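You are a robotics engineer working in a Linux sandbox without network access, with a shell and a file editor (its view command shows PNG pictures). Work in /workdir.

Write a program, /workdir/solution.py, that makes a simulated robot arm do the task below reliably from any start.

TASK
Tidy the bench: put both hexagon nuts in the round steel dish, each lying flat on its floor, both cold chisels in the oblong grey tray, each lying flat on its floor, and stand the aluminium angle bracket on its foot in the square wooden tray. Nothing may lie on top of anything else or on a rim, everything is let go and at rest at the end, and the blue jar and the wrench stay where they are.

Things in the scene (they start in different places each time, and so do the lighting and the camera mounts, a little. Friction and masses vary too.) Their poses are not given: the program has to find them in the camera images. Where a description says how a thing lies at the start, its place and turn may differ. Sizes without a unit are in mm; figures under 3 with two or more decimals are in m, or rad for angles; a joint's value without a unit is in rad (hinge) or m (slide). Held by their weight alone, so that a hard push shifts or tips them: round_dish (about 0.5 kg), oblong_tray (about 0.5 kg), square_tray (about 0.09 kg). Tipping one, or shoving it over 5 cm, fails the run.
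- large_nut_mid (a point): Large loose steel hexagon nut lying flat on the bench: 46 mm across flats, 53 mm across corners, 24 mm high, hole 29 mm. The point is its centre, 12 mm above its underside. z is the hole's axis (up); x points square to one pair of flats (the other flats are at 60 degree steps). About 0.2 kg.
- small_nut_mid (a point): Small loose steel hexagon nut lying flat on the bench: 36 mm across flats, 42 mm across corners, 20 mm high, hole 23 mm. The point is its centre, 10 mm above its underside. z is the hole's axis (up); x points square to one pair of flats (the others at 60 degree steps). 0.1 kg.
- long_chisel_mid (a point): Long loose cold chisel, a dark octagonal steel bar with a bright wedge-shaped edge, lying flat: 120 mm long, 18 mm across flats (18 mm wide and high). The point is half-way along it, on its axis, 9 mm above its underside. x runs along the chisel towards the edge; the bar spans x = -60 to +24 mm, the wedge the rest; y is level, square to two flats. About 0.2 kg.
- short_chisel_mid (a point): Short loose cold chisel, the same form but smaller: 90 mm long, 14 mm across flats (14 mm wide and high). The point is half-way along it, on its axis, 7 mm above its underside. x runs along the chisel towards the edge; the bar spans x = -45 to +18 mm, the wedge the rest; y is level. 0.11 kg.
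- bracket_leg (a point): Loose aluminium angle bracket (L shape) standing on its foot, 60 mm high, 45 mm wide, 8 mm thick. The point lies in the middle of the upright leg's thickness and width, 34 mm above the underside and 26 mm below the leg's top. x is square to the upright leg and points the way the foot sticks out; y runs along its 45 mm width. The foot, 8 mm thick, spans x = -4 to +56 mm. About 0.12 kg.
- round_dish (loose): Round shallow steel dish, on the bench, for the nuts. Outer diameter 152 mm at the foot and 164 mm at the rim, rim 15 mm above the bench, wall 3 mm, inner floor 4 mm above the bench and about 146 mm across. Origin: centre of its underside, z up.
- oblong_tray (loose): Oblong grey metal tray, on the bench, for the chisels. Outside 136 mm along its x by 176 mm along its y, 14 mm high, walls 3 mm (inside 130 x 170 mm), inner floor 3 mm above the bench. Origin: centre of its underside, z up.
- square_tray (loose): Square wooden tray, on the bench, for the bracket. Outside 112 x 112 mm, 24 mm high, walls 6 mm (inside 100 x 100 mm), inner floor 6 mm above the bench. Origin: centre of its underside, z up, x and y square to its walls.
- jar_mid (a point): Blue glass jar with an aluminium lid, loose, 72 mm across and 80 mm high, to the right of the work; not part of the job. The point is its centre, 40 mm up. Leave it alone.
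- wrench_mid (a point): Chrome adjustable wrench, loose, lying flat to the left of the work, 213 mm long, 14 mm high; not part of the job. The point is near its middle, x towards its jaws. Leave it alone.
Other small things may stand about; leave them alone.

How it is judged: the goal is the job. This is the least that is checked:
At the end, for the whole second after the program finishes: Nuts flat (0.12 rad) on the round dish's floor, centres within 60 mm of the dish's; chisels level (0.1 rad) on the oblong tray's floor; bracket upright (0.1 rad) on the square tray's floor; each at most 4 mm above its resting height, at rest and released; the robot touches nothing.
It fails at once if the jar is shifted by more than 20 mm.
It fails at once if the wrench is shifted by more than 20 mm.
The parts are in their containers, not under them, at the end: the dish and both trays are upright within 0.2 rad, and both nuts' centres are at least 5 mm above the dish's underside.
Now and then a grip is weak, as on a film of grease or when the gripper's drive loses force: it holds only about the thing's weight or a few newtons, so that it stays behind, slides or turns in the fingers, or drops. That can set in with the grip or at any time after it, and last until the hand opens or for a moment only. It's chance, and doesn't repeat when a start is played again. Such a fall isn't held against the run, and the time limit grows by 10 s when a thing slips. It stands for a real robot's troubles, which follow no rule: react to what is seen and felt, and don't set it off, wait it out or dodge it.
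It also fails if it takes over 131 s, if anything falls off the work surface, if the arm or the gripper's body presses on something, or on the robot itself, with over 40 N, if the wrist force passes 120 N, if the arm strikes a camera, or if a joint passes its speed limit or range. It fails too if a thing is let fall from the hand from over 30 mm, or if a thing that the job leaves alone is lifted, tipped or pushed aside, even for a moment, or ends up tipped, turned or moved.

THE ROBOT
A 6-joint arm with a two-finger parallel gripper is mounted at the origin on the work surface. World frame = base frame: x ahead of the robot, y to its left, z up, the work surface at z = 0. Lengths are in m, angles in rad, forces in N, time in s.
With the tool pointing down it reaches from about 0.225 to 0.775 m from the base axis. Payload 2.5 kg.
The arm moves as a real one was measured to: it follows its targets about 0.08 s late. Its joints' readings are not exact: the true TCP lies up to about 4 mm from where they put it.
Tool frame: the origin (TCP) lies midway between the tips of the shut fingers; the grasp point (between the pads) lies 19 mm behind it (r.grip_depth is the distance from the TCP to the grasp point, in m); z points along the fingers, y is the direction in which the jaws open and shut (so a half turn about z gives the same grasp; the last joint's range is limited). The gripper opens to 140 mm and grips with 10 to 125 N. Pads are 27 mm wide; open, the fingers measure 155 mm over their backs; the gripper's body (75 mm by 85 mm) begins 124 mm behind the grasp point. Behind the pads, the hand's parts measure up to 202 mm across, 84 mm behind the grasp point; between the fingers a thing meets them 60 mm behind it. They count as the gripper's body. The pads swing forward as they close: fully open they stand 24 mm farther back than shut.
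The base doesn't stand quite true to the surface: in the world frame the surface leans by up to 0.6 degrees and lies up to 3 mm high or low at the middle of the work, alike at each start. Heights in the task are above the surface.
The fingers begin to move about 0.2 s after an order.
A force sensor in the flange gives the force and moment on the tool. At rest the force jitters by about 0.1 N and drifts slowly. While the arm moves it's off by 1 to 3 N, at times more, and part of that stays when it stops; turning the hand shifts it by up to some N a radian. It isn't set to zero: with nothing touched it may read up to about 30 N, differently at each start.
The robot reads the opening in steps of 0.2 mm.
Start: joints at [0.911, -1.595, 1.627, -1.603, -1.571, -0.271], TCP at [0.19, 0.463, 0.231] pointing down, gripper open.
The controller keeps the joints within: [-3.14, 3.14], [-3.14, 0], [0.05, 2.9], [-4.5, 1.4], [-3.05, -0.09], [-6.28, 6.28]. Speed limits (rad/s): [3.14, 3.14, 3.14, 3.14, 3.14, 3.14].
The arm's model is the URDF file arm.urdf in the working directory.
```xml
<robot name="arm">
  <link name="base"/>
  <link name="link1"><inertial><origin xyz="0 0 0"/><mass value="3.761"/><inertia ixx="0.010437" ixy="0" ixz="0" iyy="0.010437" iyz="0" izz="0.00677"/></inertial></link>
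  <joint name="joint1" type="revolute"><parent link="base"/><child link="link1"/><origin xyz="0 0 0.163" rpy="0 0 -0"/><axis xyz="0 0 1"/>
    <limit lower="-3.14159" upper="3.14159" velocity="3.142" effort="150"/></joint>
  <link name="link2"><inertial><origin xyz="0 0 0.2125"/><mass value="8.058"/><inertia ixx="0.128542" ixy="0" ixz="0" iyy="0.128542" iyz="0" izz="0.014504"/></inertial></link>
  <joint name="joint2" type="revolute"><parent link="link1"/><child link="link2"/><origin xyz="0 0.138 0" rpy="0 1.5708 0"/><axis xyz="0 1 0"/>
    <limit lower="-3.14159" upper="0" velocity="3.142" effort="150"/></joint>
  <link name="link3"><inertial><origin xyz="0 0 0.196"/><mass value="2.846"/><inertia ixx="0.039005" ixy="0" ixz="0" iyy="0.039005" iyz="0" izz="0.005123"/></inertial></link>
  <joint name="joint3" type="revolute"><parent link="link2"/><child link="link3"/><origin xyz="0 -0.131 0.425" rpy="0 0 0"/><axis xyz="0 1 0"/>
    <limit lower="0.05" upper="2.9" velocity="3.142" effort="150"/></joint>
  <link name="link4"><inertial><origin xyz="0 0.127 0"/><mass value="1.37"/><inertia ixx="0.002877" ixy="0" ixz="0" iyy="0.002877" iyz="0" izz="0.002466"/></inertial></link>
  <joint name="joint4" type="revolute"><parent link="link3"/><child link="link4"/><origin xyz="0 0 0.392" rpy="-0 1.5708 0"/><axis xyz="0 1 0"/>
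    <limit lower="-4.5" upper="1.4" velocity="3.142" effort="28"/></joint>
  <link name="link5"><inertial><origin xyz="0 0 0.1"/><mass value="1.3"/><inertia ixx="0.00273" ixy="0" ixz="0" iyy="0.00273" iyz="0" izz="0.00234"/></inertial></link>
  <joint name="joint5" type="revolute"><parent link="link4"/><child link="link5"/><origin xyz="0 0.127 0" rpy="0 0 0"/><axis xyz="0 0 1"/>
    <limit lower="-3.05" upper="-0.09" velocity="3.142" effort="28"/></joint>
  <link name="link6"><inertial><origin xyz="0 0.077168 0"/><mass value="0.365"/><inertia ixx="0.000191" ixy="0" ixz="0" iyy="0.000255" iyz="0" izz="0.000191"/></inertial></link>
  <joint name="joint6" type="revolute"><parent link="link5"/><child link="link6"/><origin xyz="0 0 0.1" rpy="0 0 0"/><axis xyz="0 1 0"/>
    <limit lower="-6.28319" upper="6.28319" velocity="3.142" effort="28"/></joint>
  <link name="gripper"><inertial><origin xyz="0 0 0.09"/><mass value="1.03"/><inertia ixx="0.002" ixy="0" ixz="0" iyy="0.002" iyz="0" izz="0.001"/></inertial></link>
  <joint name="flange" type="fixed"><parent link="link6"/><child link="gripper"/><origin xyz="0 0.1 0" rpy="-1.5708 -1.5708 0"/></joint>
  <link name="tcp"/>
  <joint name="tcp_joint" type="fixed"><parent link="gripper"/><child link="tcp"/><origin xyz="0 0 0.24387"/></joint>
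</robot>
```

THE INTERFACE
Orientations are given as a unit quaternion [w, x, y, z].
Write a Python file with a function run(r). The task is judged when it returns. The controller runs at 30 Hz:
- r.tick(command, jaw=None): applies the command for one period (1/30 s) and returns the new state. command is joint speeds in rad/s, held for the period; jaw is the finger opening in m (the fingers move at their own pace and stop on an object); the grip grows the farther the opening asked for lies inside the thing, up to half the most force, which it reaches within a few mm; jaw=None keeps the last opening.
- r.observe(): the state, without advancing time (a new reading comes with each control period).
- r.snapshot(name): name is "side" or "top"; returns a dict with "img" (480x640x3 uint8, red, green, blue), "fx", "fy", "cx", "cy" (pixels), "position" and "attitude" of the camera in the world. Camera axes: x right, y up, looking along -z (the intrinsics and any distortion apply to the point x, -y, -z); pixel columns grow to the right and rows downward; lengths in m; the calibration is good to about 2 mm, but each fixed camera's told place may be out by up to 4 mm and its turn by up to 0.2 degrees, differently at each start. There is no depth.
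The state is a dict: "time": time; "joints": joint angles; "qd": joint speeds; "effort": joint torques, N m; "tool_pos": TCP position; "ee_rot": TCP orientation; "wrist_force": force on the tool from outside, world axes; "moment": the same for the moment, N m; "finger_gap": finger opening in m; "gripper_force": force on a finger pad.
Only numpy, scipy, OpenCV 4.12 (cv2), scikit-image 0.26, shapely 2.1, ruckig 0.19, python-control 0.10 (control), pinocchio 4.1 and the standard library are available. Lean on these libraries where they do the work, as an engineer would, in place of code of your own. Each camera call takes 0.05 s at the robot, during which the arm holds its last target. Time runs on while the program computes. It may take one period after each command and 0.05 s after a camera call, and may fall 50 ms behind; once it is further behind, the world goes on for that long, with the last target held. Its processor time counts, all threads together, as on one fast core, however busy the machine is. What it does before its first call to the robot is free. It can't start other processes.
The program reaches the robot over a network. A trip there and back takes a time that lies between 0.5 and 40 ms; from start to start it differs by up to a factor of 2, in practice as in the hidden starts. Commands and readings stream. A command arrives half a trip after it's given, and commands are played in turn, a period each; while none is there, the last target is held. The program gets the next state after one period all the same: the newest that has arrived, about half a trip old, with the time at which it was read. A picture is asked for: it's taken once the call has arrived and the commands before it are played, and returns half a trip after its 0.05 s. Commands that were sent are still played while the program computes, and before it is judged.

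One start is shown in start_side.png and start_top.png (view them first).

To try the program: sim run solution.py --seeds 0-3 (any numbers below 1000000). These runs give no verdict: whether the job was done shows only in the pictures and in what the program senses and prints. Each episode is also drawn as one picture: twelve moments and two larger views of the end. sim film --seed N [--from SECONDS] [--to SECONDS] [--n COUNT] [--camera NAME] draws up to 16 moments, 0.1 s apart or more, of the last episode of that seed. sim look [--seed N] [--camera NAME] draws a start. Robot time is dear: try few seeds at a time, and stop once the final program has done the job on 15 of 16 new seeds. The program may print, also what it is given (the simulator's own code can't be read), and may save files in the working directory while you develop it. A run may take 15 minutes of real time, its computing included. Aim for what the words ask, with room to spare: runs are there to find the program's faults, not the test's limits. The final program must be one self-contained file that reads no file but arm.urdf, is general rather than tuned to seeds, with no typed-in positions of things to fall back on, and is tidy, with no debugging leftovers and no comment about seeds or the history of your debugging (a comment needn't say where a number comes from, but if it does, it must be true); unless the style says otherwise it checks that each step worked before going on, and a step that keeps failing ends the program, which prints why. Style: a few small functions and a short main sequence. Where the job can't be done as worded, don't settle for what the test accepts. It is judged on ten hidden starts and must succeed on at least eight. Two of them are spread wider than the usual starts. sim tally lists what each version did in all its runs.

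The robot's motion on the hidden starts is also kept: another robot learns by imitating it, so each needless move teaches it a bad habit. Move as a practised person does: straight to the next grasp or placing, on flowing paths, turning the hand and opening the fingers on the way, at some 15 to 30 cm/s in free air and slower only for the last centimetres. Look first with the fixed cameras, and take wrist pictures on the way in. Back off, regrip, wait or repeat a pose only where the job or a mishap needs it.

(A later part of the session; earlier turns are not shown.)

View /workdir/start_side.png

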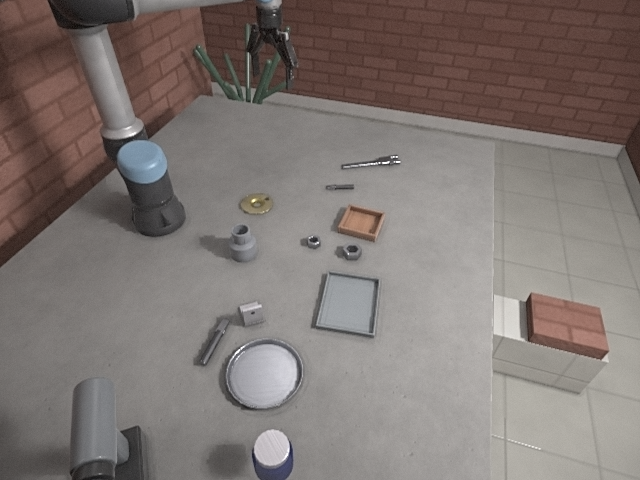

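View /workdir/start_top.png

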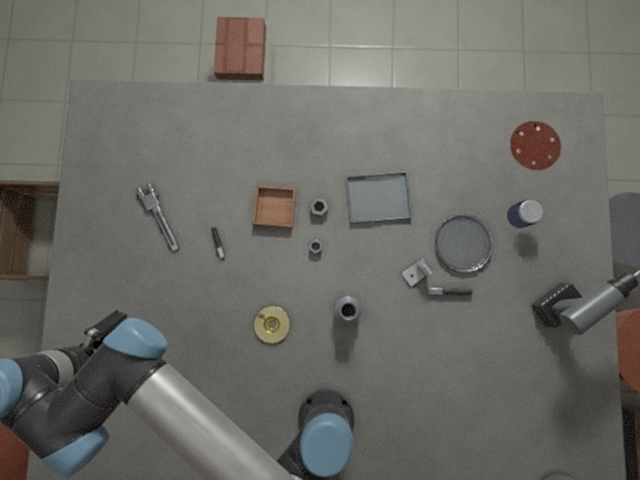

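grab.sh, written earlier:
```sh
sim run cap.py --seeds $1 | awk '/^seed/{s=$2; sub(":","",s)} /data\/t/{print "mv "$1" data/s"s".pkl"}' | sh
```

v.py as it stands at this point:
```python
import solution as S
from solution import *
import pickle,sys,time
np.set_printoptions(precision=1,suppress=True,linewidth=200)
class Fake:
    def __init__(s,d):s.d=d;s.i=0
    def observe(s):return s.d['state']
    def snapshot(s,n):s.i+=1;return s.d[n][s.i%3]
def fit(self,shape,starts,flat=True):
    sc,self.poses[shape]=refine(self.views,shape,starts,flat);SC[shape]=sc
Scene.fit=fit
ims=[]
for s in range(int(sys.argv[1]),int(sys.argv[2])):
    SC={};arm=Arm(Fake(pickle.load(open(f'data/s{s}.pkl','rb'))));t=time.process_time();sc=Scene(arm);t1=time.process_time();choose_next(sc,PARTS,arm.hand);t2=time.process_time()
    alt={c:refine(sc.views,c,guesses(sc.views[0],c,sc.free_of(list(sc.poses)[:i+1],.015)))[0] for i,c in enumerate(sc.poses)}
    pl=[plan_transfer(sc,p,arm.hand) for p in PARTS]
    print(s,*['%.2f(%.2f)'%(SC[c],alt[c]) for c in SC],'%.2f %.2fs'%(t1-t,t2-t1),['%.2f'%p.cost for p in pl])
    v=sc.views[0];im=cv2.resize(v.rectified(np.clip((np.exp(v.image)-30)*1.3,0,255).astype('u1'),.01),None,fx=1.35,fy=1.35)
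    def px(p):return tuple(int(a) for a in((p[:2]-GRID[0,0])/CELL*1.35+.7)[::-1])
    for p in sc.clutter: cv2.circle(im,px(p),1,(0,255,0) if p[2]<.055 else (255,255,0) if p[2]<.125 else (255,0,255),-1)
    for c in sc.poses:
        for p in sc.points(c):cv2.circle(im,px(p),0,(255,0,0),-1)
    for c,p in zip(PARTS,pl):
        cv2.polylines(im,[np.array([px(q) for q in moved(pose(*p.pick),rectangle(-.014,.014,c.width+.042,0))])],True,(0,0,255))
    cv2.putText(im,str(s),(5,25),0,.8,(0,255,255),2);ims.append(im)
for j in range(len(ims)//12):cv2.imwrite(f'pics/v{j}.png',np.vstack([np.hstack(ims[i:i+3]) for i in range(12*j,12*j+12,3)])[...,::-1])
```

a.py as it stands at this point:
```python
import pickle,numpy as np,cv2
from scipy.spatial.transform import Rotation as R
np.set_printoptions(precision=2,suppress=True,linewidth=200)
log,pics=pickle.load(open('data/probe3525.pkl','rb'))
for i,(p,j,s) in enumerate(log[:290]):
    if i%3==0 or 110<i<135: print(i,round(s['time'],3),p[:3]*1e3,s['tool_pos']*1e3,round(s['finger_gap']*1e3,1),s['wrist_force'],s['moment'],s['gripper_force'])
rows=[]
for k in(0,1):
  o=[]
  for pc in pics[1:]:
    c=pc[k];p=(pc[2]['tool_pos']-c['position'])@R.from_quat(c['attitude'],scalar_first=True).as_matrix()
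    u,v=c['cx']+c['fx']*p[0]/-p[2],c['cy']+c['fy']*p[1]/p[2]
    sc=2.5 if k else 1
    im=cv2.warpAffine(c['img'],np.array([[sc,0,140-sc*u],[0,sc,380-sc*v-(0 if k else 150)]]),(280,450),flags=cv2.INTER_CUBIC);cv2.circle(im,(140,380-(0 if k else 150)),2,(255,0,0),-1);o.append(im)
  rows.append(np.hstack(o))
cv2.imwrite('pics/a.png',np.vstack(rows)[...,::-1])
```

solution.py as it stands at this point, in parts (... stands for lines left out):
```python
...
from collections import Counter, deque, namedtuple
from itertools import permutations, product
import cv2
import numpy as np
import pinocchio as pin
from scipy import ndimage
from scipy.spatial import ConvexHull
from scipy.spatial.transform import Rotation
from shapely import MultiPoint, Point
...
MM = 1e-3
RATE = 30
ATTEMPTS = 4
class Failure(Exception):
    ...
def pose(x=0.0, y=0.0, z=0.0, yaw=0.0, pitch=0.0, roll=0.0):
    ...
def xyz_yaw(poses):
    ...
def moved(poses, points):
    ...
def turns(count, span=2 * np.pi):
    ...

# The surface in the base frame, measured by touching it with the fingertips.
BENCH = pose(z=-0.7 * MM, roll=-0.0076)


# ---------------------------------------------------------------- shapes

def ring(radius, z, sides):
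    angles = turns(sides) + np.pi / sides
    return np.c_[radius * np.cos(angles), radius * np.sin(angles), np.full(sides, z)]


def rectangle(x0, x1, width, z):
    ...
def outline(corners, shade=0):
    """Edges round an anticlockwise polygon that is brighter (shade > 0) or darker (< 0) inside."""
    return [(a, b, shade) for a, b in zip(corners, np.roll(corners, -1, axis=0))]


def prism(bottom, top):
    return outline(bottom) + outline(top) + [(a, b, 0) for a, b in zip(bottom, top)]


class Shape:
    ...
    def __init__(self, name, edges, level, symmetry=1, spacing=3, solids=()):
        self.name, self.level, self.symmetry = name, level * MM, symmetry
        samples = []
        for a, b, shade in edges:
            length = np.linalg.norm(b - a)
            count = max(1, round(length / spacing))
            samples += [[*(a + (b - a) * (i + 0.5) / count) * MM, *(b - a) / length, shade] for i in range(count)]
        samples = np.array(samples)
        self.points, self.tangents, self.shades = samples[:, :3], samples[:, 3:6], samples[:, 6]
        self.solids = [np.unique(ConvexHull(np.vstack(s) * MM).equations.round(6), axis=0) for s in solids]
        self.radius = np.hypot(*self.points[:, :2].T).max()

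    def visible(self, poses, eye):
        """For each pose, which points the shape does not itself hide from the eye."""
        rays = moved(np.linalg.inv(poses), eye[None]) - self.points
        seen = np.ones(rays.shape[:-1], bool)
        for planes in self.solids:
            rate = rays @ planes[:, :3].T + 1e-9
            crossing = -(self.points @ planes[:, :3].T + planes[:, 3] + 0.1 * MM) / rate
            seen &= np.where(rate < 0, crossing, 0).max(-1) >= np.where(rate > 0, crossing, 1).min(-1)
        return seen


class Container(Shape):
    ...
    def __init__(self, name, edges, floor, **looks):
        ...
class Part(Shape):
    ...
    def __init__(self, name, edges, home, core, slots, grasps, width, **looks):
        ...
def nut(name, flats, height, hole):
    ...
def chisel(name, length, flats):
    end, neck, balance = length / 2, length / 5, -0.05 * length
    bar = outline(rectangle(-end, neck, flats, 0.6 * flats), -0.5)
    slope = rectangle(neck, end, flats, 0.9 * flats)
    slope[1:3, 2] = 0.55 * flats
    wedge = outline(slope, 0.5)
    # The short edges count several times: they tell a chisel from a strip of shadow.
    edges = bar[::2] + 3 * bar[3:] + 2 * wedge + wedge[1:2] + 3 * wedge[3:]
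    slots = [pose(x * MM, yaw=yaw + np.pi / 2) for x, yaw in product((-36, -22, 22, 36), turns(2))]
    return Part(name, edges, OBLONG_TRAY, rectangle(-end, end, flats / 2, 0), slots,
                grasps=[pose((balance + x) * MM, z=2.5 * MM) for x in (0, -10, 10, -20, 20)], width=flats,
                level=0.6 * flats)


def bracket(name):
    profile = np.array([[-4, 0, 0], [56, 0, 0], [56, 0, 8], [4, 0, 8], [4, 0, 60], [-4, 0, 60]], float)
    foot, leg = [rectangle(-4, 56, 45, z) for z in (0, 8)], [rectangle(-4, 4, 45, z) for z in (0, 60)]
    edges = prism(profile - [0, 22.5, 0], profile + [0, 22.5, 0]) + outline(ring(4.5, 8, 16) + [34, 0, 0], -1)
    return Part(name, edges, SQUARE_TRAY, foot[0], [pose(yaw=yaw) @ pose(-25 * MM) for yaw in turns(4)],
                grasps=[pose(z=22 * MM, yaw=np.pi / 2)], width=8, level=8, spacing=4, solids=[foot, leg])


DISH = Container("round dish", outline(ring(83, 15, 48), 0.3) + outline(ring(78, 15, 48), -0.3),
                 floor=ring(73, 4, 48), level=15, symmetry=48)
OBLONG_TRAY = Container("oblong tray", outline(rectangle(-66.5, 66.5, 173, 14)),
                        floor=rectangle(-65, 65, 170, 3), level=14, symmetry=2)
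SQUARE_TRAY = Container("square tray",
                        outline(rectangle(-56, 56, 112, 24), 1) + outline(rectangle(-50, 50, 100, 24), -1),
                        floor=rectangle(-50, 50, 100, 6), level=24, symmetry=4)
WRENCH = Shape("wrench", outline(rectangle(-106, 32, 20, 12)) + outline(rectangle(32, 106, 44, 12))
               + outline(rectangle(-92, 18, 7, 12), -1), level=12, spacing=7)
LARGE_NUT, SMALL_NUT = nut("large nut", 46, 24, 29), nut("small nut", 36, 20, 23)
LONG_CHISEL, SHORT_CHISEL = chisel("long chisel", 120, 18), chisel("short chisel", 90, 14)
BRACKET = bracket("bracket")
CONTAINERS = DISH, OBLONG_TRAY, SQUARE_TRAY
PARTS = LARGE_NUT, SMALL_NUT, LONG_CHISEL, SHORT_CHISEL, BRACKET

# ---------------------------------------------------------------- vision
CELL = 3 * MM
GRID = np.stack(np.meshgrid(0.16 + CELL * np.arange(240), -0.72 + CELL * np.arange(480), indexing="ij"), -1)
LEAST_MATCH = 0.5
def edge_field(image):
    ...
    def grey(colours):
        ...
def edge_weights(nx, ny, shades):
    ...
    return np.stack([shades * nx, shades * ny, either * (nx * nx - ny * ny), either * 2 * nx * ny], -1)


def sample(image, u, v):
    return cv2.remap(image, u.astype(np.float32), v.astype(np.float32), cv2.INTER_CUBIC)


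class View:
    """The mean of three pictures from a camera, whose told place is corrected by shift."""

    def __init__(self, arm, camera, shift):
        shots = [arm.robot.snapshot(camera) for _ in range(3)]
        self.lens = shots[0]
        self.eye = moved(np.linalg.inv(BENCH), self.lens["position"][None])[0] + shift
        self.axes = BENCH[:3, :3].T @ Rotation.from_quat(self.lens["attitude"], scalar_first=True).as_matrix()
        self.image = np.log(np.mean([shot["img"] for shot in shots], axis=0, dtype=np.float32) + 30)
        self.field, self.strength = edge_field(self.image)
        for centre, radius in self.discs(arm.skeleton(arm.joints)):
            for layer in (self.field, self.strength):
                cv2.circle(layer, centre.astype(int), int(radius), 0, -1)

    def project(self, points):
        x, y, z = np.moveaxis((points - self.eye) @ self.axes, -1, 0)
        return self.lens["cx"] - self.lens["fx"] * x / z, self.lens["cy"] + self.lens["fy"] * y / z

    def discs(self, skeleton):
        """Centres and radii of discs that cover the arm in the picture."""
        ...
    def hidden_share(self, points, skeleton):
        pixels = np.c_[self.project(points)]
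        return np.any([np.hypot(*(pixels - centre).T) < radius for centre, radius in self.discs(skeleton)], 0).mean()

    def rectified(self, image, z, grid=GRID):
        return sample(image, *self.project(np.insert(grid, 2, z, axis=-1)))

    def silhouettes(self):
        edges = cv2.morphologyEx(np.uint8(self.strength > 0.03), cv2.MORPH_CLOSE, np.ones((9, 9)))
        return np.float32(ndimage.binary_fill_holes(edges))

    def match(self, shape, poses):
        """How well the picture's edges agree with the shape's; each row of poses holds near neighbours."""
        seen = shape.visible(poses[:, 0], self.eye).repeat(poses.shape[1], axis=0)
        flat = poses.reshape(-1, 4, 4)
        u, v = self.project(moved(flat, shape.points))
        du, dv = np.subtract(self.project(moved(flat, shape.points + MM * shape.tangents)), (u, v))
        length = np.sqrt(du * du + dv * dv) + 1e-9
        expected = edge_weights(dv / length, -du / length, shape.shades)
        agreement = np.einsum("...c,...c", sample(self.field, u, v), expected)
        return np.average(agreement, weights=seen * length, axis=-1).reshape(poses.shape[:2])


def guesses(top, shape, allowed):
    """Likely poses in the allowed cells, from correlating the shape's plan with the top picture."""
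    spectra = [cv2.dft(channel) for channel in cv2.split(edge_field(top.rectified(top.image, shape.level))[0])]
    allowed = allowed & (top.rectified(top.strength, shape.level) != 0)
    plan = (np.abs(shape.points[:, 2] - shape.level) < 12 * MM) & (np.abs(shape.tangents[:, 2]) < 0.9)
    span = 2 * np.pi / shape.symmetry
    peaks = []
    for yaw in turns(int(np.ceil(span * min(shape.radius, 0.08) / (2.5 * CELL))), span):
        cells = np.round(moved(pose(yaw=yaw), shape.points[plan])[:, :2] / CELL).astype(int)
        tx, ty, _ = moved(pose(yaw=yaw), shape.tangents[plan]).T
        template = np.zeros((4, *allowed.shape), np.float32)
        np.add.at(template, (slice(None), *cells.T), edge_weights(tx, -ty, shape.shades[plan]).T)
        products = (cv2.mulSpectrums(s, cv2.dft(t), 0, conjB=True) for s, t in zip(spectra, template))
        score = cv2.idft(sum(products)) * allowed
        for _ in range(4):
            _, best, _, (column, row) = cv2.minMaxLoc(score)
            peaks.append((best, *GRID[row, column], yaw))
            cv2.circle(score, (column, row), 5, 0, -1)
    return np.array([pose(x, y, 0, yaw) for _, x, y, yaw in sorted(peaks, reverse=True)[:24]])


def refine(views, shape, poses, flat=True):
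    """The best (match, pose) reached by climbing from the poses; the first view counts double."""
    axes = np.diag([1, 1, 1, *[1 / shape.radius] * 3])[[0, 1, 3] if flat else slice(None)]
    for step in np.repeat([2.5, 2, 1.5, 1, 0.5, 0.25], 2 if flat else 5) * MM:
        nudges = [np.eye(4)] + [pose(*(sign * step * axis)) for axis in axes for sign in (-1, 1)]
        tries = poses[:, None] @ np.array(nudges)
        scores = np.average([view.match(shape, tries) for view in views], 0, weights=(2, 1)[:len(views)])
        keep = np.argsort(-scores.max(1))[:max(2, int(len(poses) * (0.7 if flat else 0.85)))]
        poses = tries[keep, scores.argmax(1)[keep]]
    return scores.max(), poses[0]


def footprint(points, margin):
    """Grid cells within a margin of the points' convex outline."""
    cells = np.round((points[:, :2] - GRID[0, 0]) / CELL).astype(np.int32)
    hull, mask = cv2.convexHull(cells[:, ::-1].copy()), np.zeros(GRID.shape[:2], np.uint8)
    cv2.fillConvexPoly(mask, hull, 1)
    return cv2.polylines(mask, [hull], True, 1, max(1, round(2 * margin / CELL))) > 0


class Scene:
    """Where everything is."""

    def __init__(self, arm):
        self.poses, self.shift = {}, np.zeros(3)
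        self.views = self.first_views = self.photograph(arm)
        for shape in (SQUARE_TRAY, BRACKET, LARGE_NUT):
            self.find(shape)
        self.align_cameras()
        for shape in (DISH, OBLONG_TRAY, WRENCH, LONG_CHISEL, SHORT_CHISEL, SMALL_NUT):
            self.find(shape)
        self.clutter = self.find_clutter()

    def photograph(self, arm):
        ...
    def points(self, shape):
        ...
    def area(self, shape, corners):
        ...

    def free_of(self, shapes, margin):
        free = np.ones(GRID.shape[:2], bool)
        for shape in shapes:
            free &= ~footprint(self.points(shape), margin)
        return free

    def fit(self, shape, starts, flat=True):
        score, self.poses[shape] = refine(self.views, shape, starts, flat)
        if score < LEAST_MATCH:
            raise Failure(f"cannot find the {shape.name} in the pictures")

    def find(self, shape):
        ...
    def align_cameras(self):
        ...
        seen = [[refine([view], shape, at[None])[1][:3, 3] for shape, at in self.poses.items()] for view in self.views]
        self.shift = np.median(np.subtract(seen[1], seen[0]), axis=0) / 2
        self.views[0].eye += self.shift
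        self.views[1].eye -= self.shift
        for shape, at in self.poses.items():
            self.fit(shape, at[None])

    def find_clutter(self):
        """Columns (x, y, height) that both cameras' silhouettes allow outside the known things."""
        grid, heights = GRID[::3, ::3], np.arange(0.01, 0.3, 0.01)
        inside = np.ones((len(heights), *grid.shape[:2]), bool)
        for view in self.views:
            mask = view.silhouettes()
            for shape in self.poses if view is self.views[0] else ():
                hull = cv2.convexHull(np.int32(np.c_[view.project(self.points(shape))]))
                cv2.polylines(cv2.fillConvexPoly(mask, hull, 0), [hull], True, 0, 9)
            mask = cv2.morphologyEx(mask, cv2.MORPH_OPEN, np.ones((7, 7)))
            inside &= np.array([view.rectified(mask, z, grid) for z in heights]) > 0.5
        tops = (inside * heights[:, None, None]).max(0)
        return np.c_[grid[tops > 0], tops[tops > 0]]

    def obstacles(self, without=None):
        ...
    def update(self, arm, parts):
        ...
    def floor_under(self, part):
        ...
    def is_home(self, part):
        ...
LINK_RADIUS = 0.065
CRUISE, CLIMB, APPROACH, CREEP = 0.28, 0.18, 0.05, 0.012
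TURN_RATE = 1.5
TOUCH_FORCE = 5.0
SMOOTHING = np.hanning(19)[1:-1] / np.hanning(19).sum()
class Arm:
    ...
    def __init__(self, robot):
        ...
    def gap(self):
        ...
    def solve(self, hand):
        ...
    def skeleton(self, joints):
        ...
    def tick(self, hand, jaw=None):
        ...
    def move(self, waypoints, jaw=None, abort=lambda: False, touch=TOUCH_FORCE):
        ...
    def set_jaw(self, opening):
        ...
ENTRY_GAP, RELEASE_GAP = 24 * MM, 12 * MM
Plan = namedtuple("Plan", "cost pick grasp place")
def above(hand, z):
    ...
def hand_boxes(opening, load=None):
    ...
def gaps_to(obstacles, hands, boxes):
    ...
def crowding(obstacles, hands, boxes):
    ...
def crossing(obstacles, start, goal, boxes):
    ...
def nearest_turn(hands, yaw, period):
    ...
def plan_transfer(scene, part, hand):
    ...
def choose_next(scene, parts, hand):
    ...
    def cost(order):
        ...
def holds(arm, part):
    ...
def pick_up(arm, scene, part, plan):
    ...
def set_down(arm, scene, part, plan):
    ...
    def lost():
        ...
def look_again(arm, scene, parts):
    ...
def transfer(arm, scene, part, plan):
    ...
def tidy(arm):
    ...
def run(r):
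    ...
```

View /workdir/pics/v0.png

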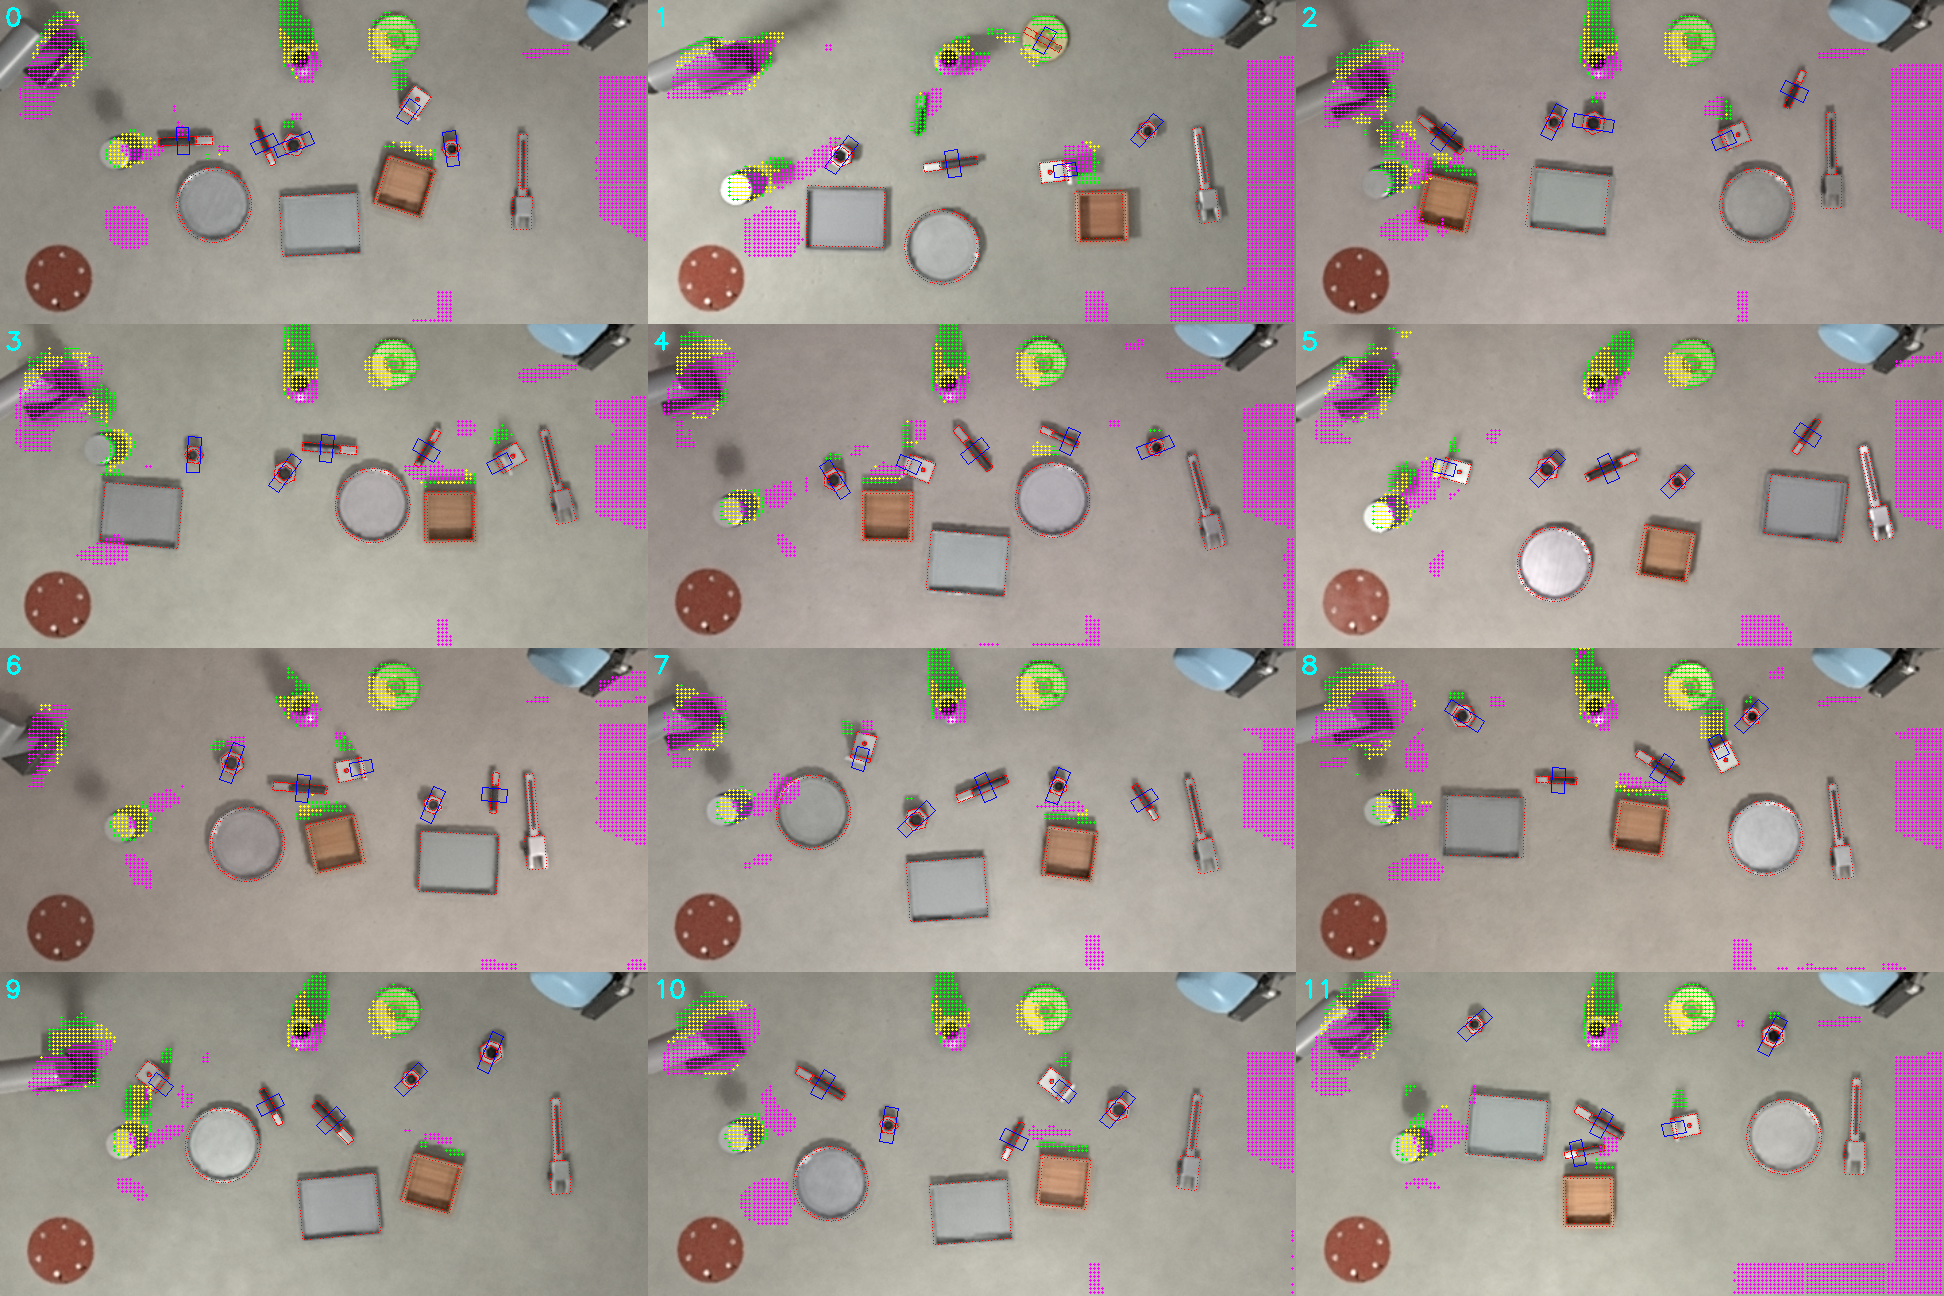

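```bash
cd /workdir; sh grab.sh 24-59; python3 - <<'E'
s=open('solution.py').read()
s=s.replace('LARGE_NUT, SMALL_NUT = nut','JAR = Shape("jar", outline(ring(35, 80, 24)) + outline(ring(36, 0, 24), -1), level=80, symmetry=24,\n            solids=[[ring(35, 80, 24), ring(36, 0, 24)]])\nLARGE_NUT, SMALL_NUT = nut')
s=s.replace("OBLONG_TRAY, WRENCH, LONG","OBLONG_TRAY, WRENCH, JAR, LONG")
s=s.replace(" if view is self.views[0] else ():",":").replace("cv2.MORPH_OPEN, np.ones((7, 7)))","cv2.MORPH_OPEN, cv2.getStructuringElement(cv2.MORPH_ELLIPSE, (15, 15)))")
s=s.replace("        tops = (inside *","        standing = ndimage.binary_propagation(inside & (heights == heights[0])[:, None, None], mask=inside)\n        tops = (standing *")
open('solution.py','w').write(s)
E
cat > w.py <<'E'
exec(open('v.py').read().split('ims=[]')[0])
rows=[];ST=[]
for s in range(60):
    SC={};arm=Arm(Fake(pickle.load(open(f'data/s{s}.pkl','rb'))));sc=Scene(arm);row=[]
    ST.append((sc.shift,{k.name:v for k,v in sc.poses.items()}))
    o=[]
    for i,c in enumerate(sc.poses):
        a,pa=refine(sc.views,c,guesses(sc.views[0],c,sc.free_of(list(sc.poses)[:i+1],.015)))
        if SC[c]-a<.22:
            print(s,c.name,'%.2f %.2f'%(SC[c],a),sc.poses[c][:2,3]*100,pa[:2,3]*100)
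            for p in sc.poses[c],pa:
              for v in sc.views:
                X,Y=np.meshgrid(np.arange(-80,80,.667),np.arange(-36,36,.667))
                im=sample(np.clip((np.exp(v.image)-30)*1.3,0,255).astype('u1'),*v.project(np.stack([X,Y,X*0+c.level*1e3],-1)*MM@p[:3,:3].T+p[:3,3]));cv2.putText(im,f'{s} {c.name}',(2,12),0,.4,(0,255,255));rows.append(im)
pickle.dump(ST,open('data/st.pkl','wb'))
rows+=[rows[0]*0]*(-len(rows)%8)
cv2.imwrite('pics/a.png',np.vstack([np.hstack(rows[i:i+8]) for i in range(0,len(rows),8)])[...,::-1])
E
OMP_NUM_THREADS=1 python3 w.py
```

View /workdir/pics/a.png

```text
0 small nut 1.01 0.79 [48.9 28.1] [28.9 -5.5]
1 large nut 0.91 0.78 [ 50.3 -29.1] [28.5 -5. ]
1 short chisel 0.62 0.62 [24.7 15.6] [ 41.5 -11.4]
1 small nut 1.09 0.87 [44.9 38.7] [28.8 -5.2]
3 small nut 0.89 0.73 [ 44.9 -29. ] [29.  -5.7]
16 small nut 0.97 0.79 [ 36.7 -27. ] [28.9 -5.8]
18 jar 0.51 1.11 [24.5 14.1] [ 57.8 -51.9]
21 short chisel 0.80 0.59 [37.3 24.9] [ 37.2 -61.4]
21 small nut 0.85 0.76 [49.3 -4.1] [29.4 -5.3]
22 small nut 1.02 0.82 [30.9 34.5] [28.6 -5.2]
24 small nut 0.79 0.79 [ 46.5 -35.8] [28.8 -5.2]
26 short chisel 0.87 0.68 [38.1 24.7] [41.7 29.9]
31 small nut 0.86 0.81 [ 34.4 -31.2] [29.4 -5.1]
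34 small nut 0.94 0.73 [ 54.7 -23.1] [29.2 -5.2]
35 short chisel 0.73 0.72 [50.2  6.4] [54.4 -5.5]
37 small nut 0.91 0.76 [48.2 17.7] [28.8 -5.3]
38 long chisel 0.92 0.72 [45.7  7.8] [43.1 23.3]
40 large nut 0.90 0.73 [ 41.8 -34.7] [28.6 -6.4]
40 short chisel 0.82 0.61 [50.7 23.8] [24.4 15.5]
40 small nut 0.79 0.75 [28.6 -6. ] [36.6 23.5]
45 short chisel 0.93 0.79 [47.8 27.1] [ 33.3 -47.5]
46 short chisel 0.64 0.61 [24.4 16.4] [41.4 29.5]
47 small nut 0.90 0.80 [43.2 34.4] [28.9 -5.2]
48 short chisel 0.84 0.75 [51.4 12.6] [ 28.5 -21.3]
48 small nut 0.90 0.76 [46.7 37.3] [29.1 -5.4]
51 long chisel 0.77 0.61 [37.9 23.4] [42.7 -0.9]
52 long chisel 1.10 0.89 [ 38.5 -39.1] [36.3 25.5]
52 small nut 0.96 0.79 [40.3 33.7] [29.2 -5.6]
```

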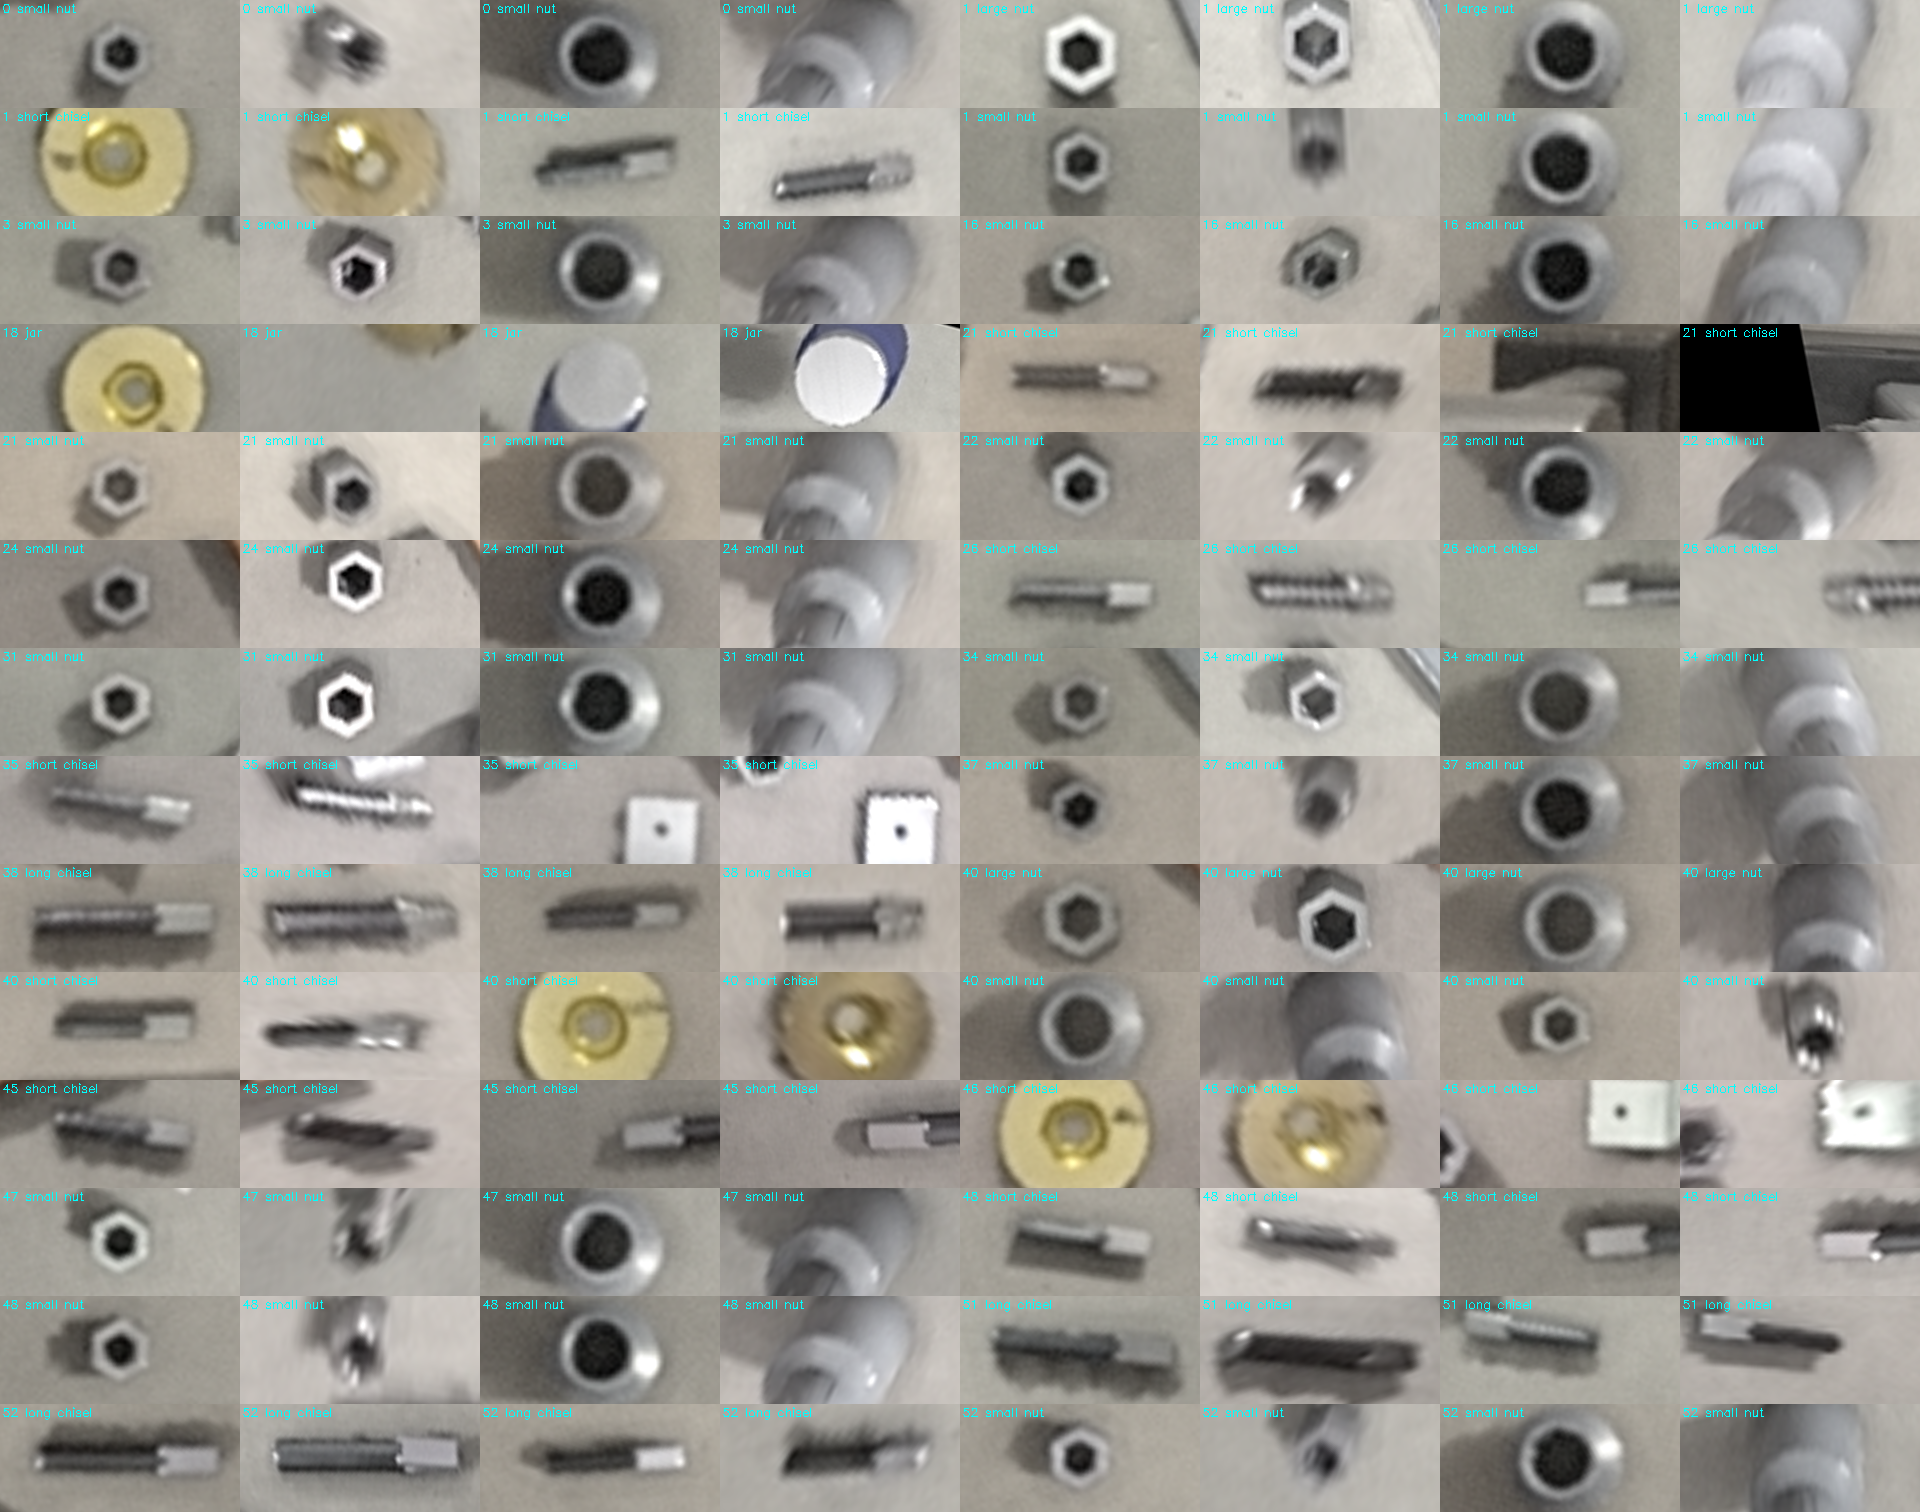

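```bash
cd /workdir; cat > ed.py <<'E'
def edit(*pairs,f='solution.py'):
    s=open(f).read()
    for a,b in zip(pairs[::2],pairs[1::2]):
        if isinstance(a,tuple):
            i=s.index(a[0]);j=s.index(a[1],i);s=s[:i]+b+s[j:]
        else:
            assert s.count(a)==1,(s.count(a),a);s=s.replace(a,b)
    open(f,'w').write(s)
E
python3 - <<'E'
from ed import edit
edit('def ring(radius','''# An edge with a bulge is the axis of a rod of that radius, and stands for the rod's side as it is seen.
Edge = namedtuple("Edge", "start end shade bulge", defaults=(0, 0))


def ring(radius''',
'[(a, b, shade) for a, b in','[Edge(a, b, shade) for a, b in','[(a, b, 0) for','[Edge(a, b) for',
('        for a, b, shade in edges','        self.solids'),'''        for a, b, shade, bulge in edges:
            length = np.linalg.norm(b - a)
            count = max(1, round(length / spacing))
            samples += [((a + (b - a) * (i + 0.5) / count) * MM, (b - a) / length, shade, [bulge * MM])
                        for i in range(count)]
        self.spine, self.tangents, self.shades, self.bulges = map(np.array, zip(*samples))
        self.points = self.contour(np.array([0, 0, 1.0]))
''',
('    def visible(','        seen = np.ones'),'''    def contour(self, eyes):
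        """The edge points as seen from eyes, which are given in the shape's frame."""
        outward = np.cross(self.tangents, eyes)
        return self.spine + self.bulges * outward / (np.linalg.norm(outward, axis=-1, keepdims=True) + 1e-9)

    def visible(self, eyes):
        """Which points the shape does not itself hide from eyes."""
        rays = eyes - self.points
''',
('    bar = outline(rectangle(-end','    slots = [pose(x * MM, yaw=yaw + np.pi'),'''    axis = np.array([[-end, 0, flats / 2], [neck, 0, flats / 2]])
    sides = [Edge(*ends, -0.5, 0.52 * flats) for ends in (axis, axis[::-1])]
    butt = outline(rectangle(-end, neck, flats, 0.6 * flats), -0.5)[3:]
    slope = rectangle(neck, end, flats, 0.9 * flats)
    slope[1:3, 2] = 0.55 * flats
    wedge = outline(slope, 0.5)
    # The short edges count several times: they tell a chisel from a strip of shadow.
    edges = 2 * sides + 3 * butt + 2 * wedge + wedge[1:2] + 3 * wedge[3:]
''',
('        self.field, self.strength = edge_field(self.image)','    def project'),'''        self.edges, self.strength = edge_field(self.image)
        self.unhidden = np.ones_like(self.strength)
        for centre, radius in self.discs(arm.skeleton(arm.joints)):
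            cv2.circle(self.unhidden, centre.astype(int), int(radius), 0, -1)
        self.ignore([])

    def ignore(self, things):
        """Blank out the arm and the things (point sets), so that their edges match nothing else."""
        self.mask = self.unhidden.copy()
        for points in things:
            paint_hull(self.mask, np.c_[self.project(points)], 0, margin=2)
        self.field = self.edges * self.mask[..., None]

''',
'class View:','''def paint_hull(mask, pixels, value, margin):
    hull = cv2.convexHull(np.ascontiguousarray(pixels.round(), np.int32))
    cv2.polylines(cv2.fillConvexPoly(mask, hull, value), [hull], True, value, max(1, round(2 * margin)))


class View:''',
('    def silhouettes','def guesses'),'''    def silhouettes(self):
        """Bulky things that are not ignored."""
        edges = cv2.morphologyEx(np.uint8(self.strength > 0.03), cv2.MORPH_CLOSE, np.ones((9, 9)))
        disc = cv2.getStructuringElement(cv2.MORPH_ELLIPSE, (15, 15))
        return cv2.morphologyEx(ndimage.binary_fill_holes(edges * self.mask) * self.mask, cv2.MORPH_OPEN, disc)

    def match(self, shape, poses):
        """How well the picture's edges agree with the shape's; each row of poses holds near neighbours."""
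        eyes = moved(np.linalg.inv(poses[:, :1]), self.eye[None])
        points = shape.contour(eyes)
        u, v = self.project(moved(poses, points))
        du, dv = np.subtract(self.project(moved(poses, points + MM * shape.tangents)), (u, v))
        length = np.sqrt(du * du + dv * dv) + 1e-9
        expected = edge_weights(dv / length, -du / length, shape.shades)
        found = sample(self.field, np.vstack(u), np.vstack(v)).reshape(expected.shape)
        return np.average(np.einsum("...c,...c", found, expected), -1, weights=shape.visible(eyes) * length)


''',
('    spectra = [cv2','    plan = '),'''    field = edge_field(top.rectified(top.image, shape.level))[0] * top.rectified(top.mask, shape.level)[..., None]
    spectra = [cv2.dft(channel) for channel in cv2.split(field)]
''',
"np.average([view.match(shape, tries) for view in views], 0, weights=(2, 1)[:len(views)])","np.prod([view.match(shape, tries).clip(0.02) for view in views], 0) ** (1 / len(views))",
"the first view counts double","all the views have to agree",
('    cells = np.round((points[:, :2] - GRID','class Scene'),'''    mask = np.zeros(GRID.shape[:2], np.uint8)
    paint_hull(mask, np.fliplr(points[:, :2] - GRID[0, 0]) / CELL, 1, margin / CELL)
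    return mask > 0


''',
('    def fit(self','    def find_clutter'),'''    def ignore(self, shapes):
        for view in self.views:
            view.ignore([self.points(shape) for shape in shapes])

    def fit(self, shape, starts, flat=True):
        score, self.poses[shape] = refine(self.views, shape, starts, flat)
        if score < LEAST_MATCH:
            raise Failure(f"cannot find the {shape.name} in the pictures")

    def find(self, shape):
        self.ignore(self.poses)
        self.fit(shape, guesses(self.views[0], shape, self.free_of(self.poses, 15 * MM)))

    def align_cameras(self):
        """Share the cameras' disagreement about the things found so far evenly between them."""
        self.ignore([])
        seen = [[refine([view], shape, at[None])[1][:3, 3] for shape, at in self.poses.items()] for view in self.views]
        self.shift = np.median(np.subtract(seen[1], seen[0]), axis=0) / 2
        self.views[0].eye += self.shift
        self.views[1].eye -= self.shift
        for shape, at in self.poses.items():
            self.fit(shape, at[None])

''',
('        inside = np.ones((len(h','        standing'),'''        self.ignore(self.poses)
        inside = np.ones((len(heights), *grid.shape[:2]), bool)
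        for view in self.views:
            mask = view.silhouettes()
            inside &= np.array([view.rectified(mask, z, grid) for z in heights]) > 0.5
''',
"        for _ in range(4):\n            _, best","        for _ in range(8):\n            _, best",
"cv2.circle(score, (column, row), 5, 0, -1)","cv2.circle(score, (column, row), 1 if shape.symmetry == 1 else 5, 0, -1)","reverse=True)[:24]","reverse=True)[:48]")
E
OMP_NUM_THREADS=1 python3 w.py
cat > w3.py <<'E'
exec(open('v.py').read().split('ims=[]')[0])
rows=[];A=[];T=[]
for s in range(60):
    SC={};arm=Arm(Fake(pickle.load(open(f'data/s{s}.pkl','rb'))));t=time.process_time();sc=Scene(arm);T.append(time.process_time()-t);A.append(list(SC.values()))
    for c in LONG_CHISEL,SHORT_CHISEL:
        p=sc.poses[c];v=sc.views[0]
        X,Y=np.meshgrid(np.arange(-80,80,.667),np.arange(-26,26,.667))
        im=sample(np.clip((np.exp(v.image)-30)*1.4,0,255).astype('u1'),*v.project(np.stack([X,Y,X*0+c.level*1e3],-1)*MM@p[:3,:3].T+p[:3,3]));cv2.putText(im,f'{s} {SC[c]:.2f}',(2,12),0,.4,(0,255,255));rows.append(im)
        for q in c.points: im[round((q[1]*1e3+26)*1.5),round((q[0]*1e3+80)*1.5)]=(255,0,0)
print([c.name for c in SC],np.min(A,0)*100,np.argmin(A,0),np.mean(T))
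cv2.imwrite('pics/b.png',np.vstack([np.hstack(rows[i:i+8]) for i in range(0,len(rows),8)])[...,::-1])
E
OMP_NUM_THREADS=1 python3 w3.py
```

View /workdir/pics/b.png

```text
19 jar 0.56 0.49 [27.5 -4.9] [ 58.7 -53.7]
24 wrench 0.75 0.60 [57.6 47.4] [ 32.9 -56.8]
31 bracket 0.53 0.34 [ 39.6 -23.2] [24.7 14.5]
31 small nut 0.56 0.43 [ 34.2 -31.5] [26.3 -3.1]
36 jar 0.63 0.57 [ 65.9 -53.4] [27.1 -4.9]
40 square tray 0.26 0.36 [60.7 20.6] [ 29.  -58.4]
40 bracket 0.54 0.49 [57.9  3.1] [29.4 -7.4]
40 oblong tray 0.57 0.38 [ 56.2 -26.5] [ 29.8 -62.8]
40 wrench 0.91 0.88 [66.1 32.2] [55.8 46.3]
40 short chisel 0.78 0.68 [50.9 24.6] [55.2 46.3]
45 short chisel 0.90 0.76 [47.7 27.1] [30.9 17.7]
47 small nut 0.61 0.46 [43.2 34.4] [24.9 15.8]
48 short chisel 0.65 0.53 [50.8 12.3] [24.6 15.3]
52 jar 0.55 0.51 [27.7 -5.5] [24.4 13.8]
['square tray', 'bracket', 'large nut', 'round dish', 'oblong tray', 'wrench', 'jar', 'long chisel', 'short chisel', 'small nut'] [26.3 52.9 66.6 53.5 57.2 74.9 54.8 79.6 64.6 56. ] [40 31  1  1 40 24 52 24 48 31] 1.4137194500666674
```

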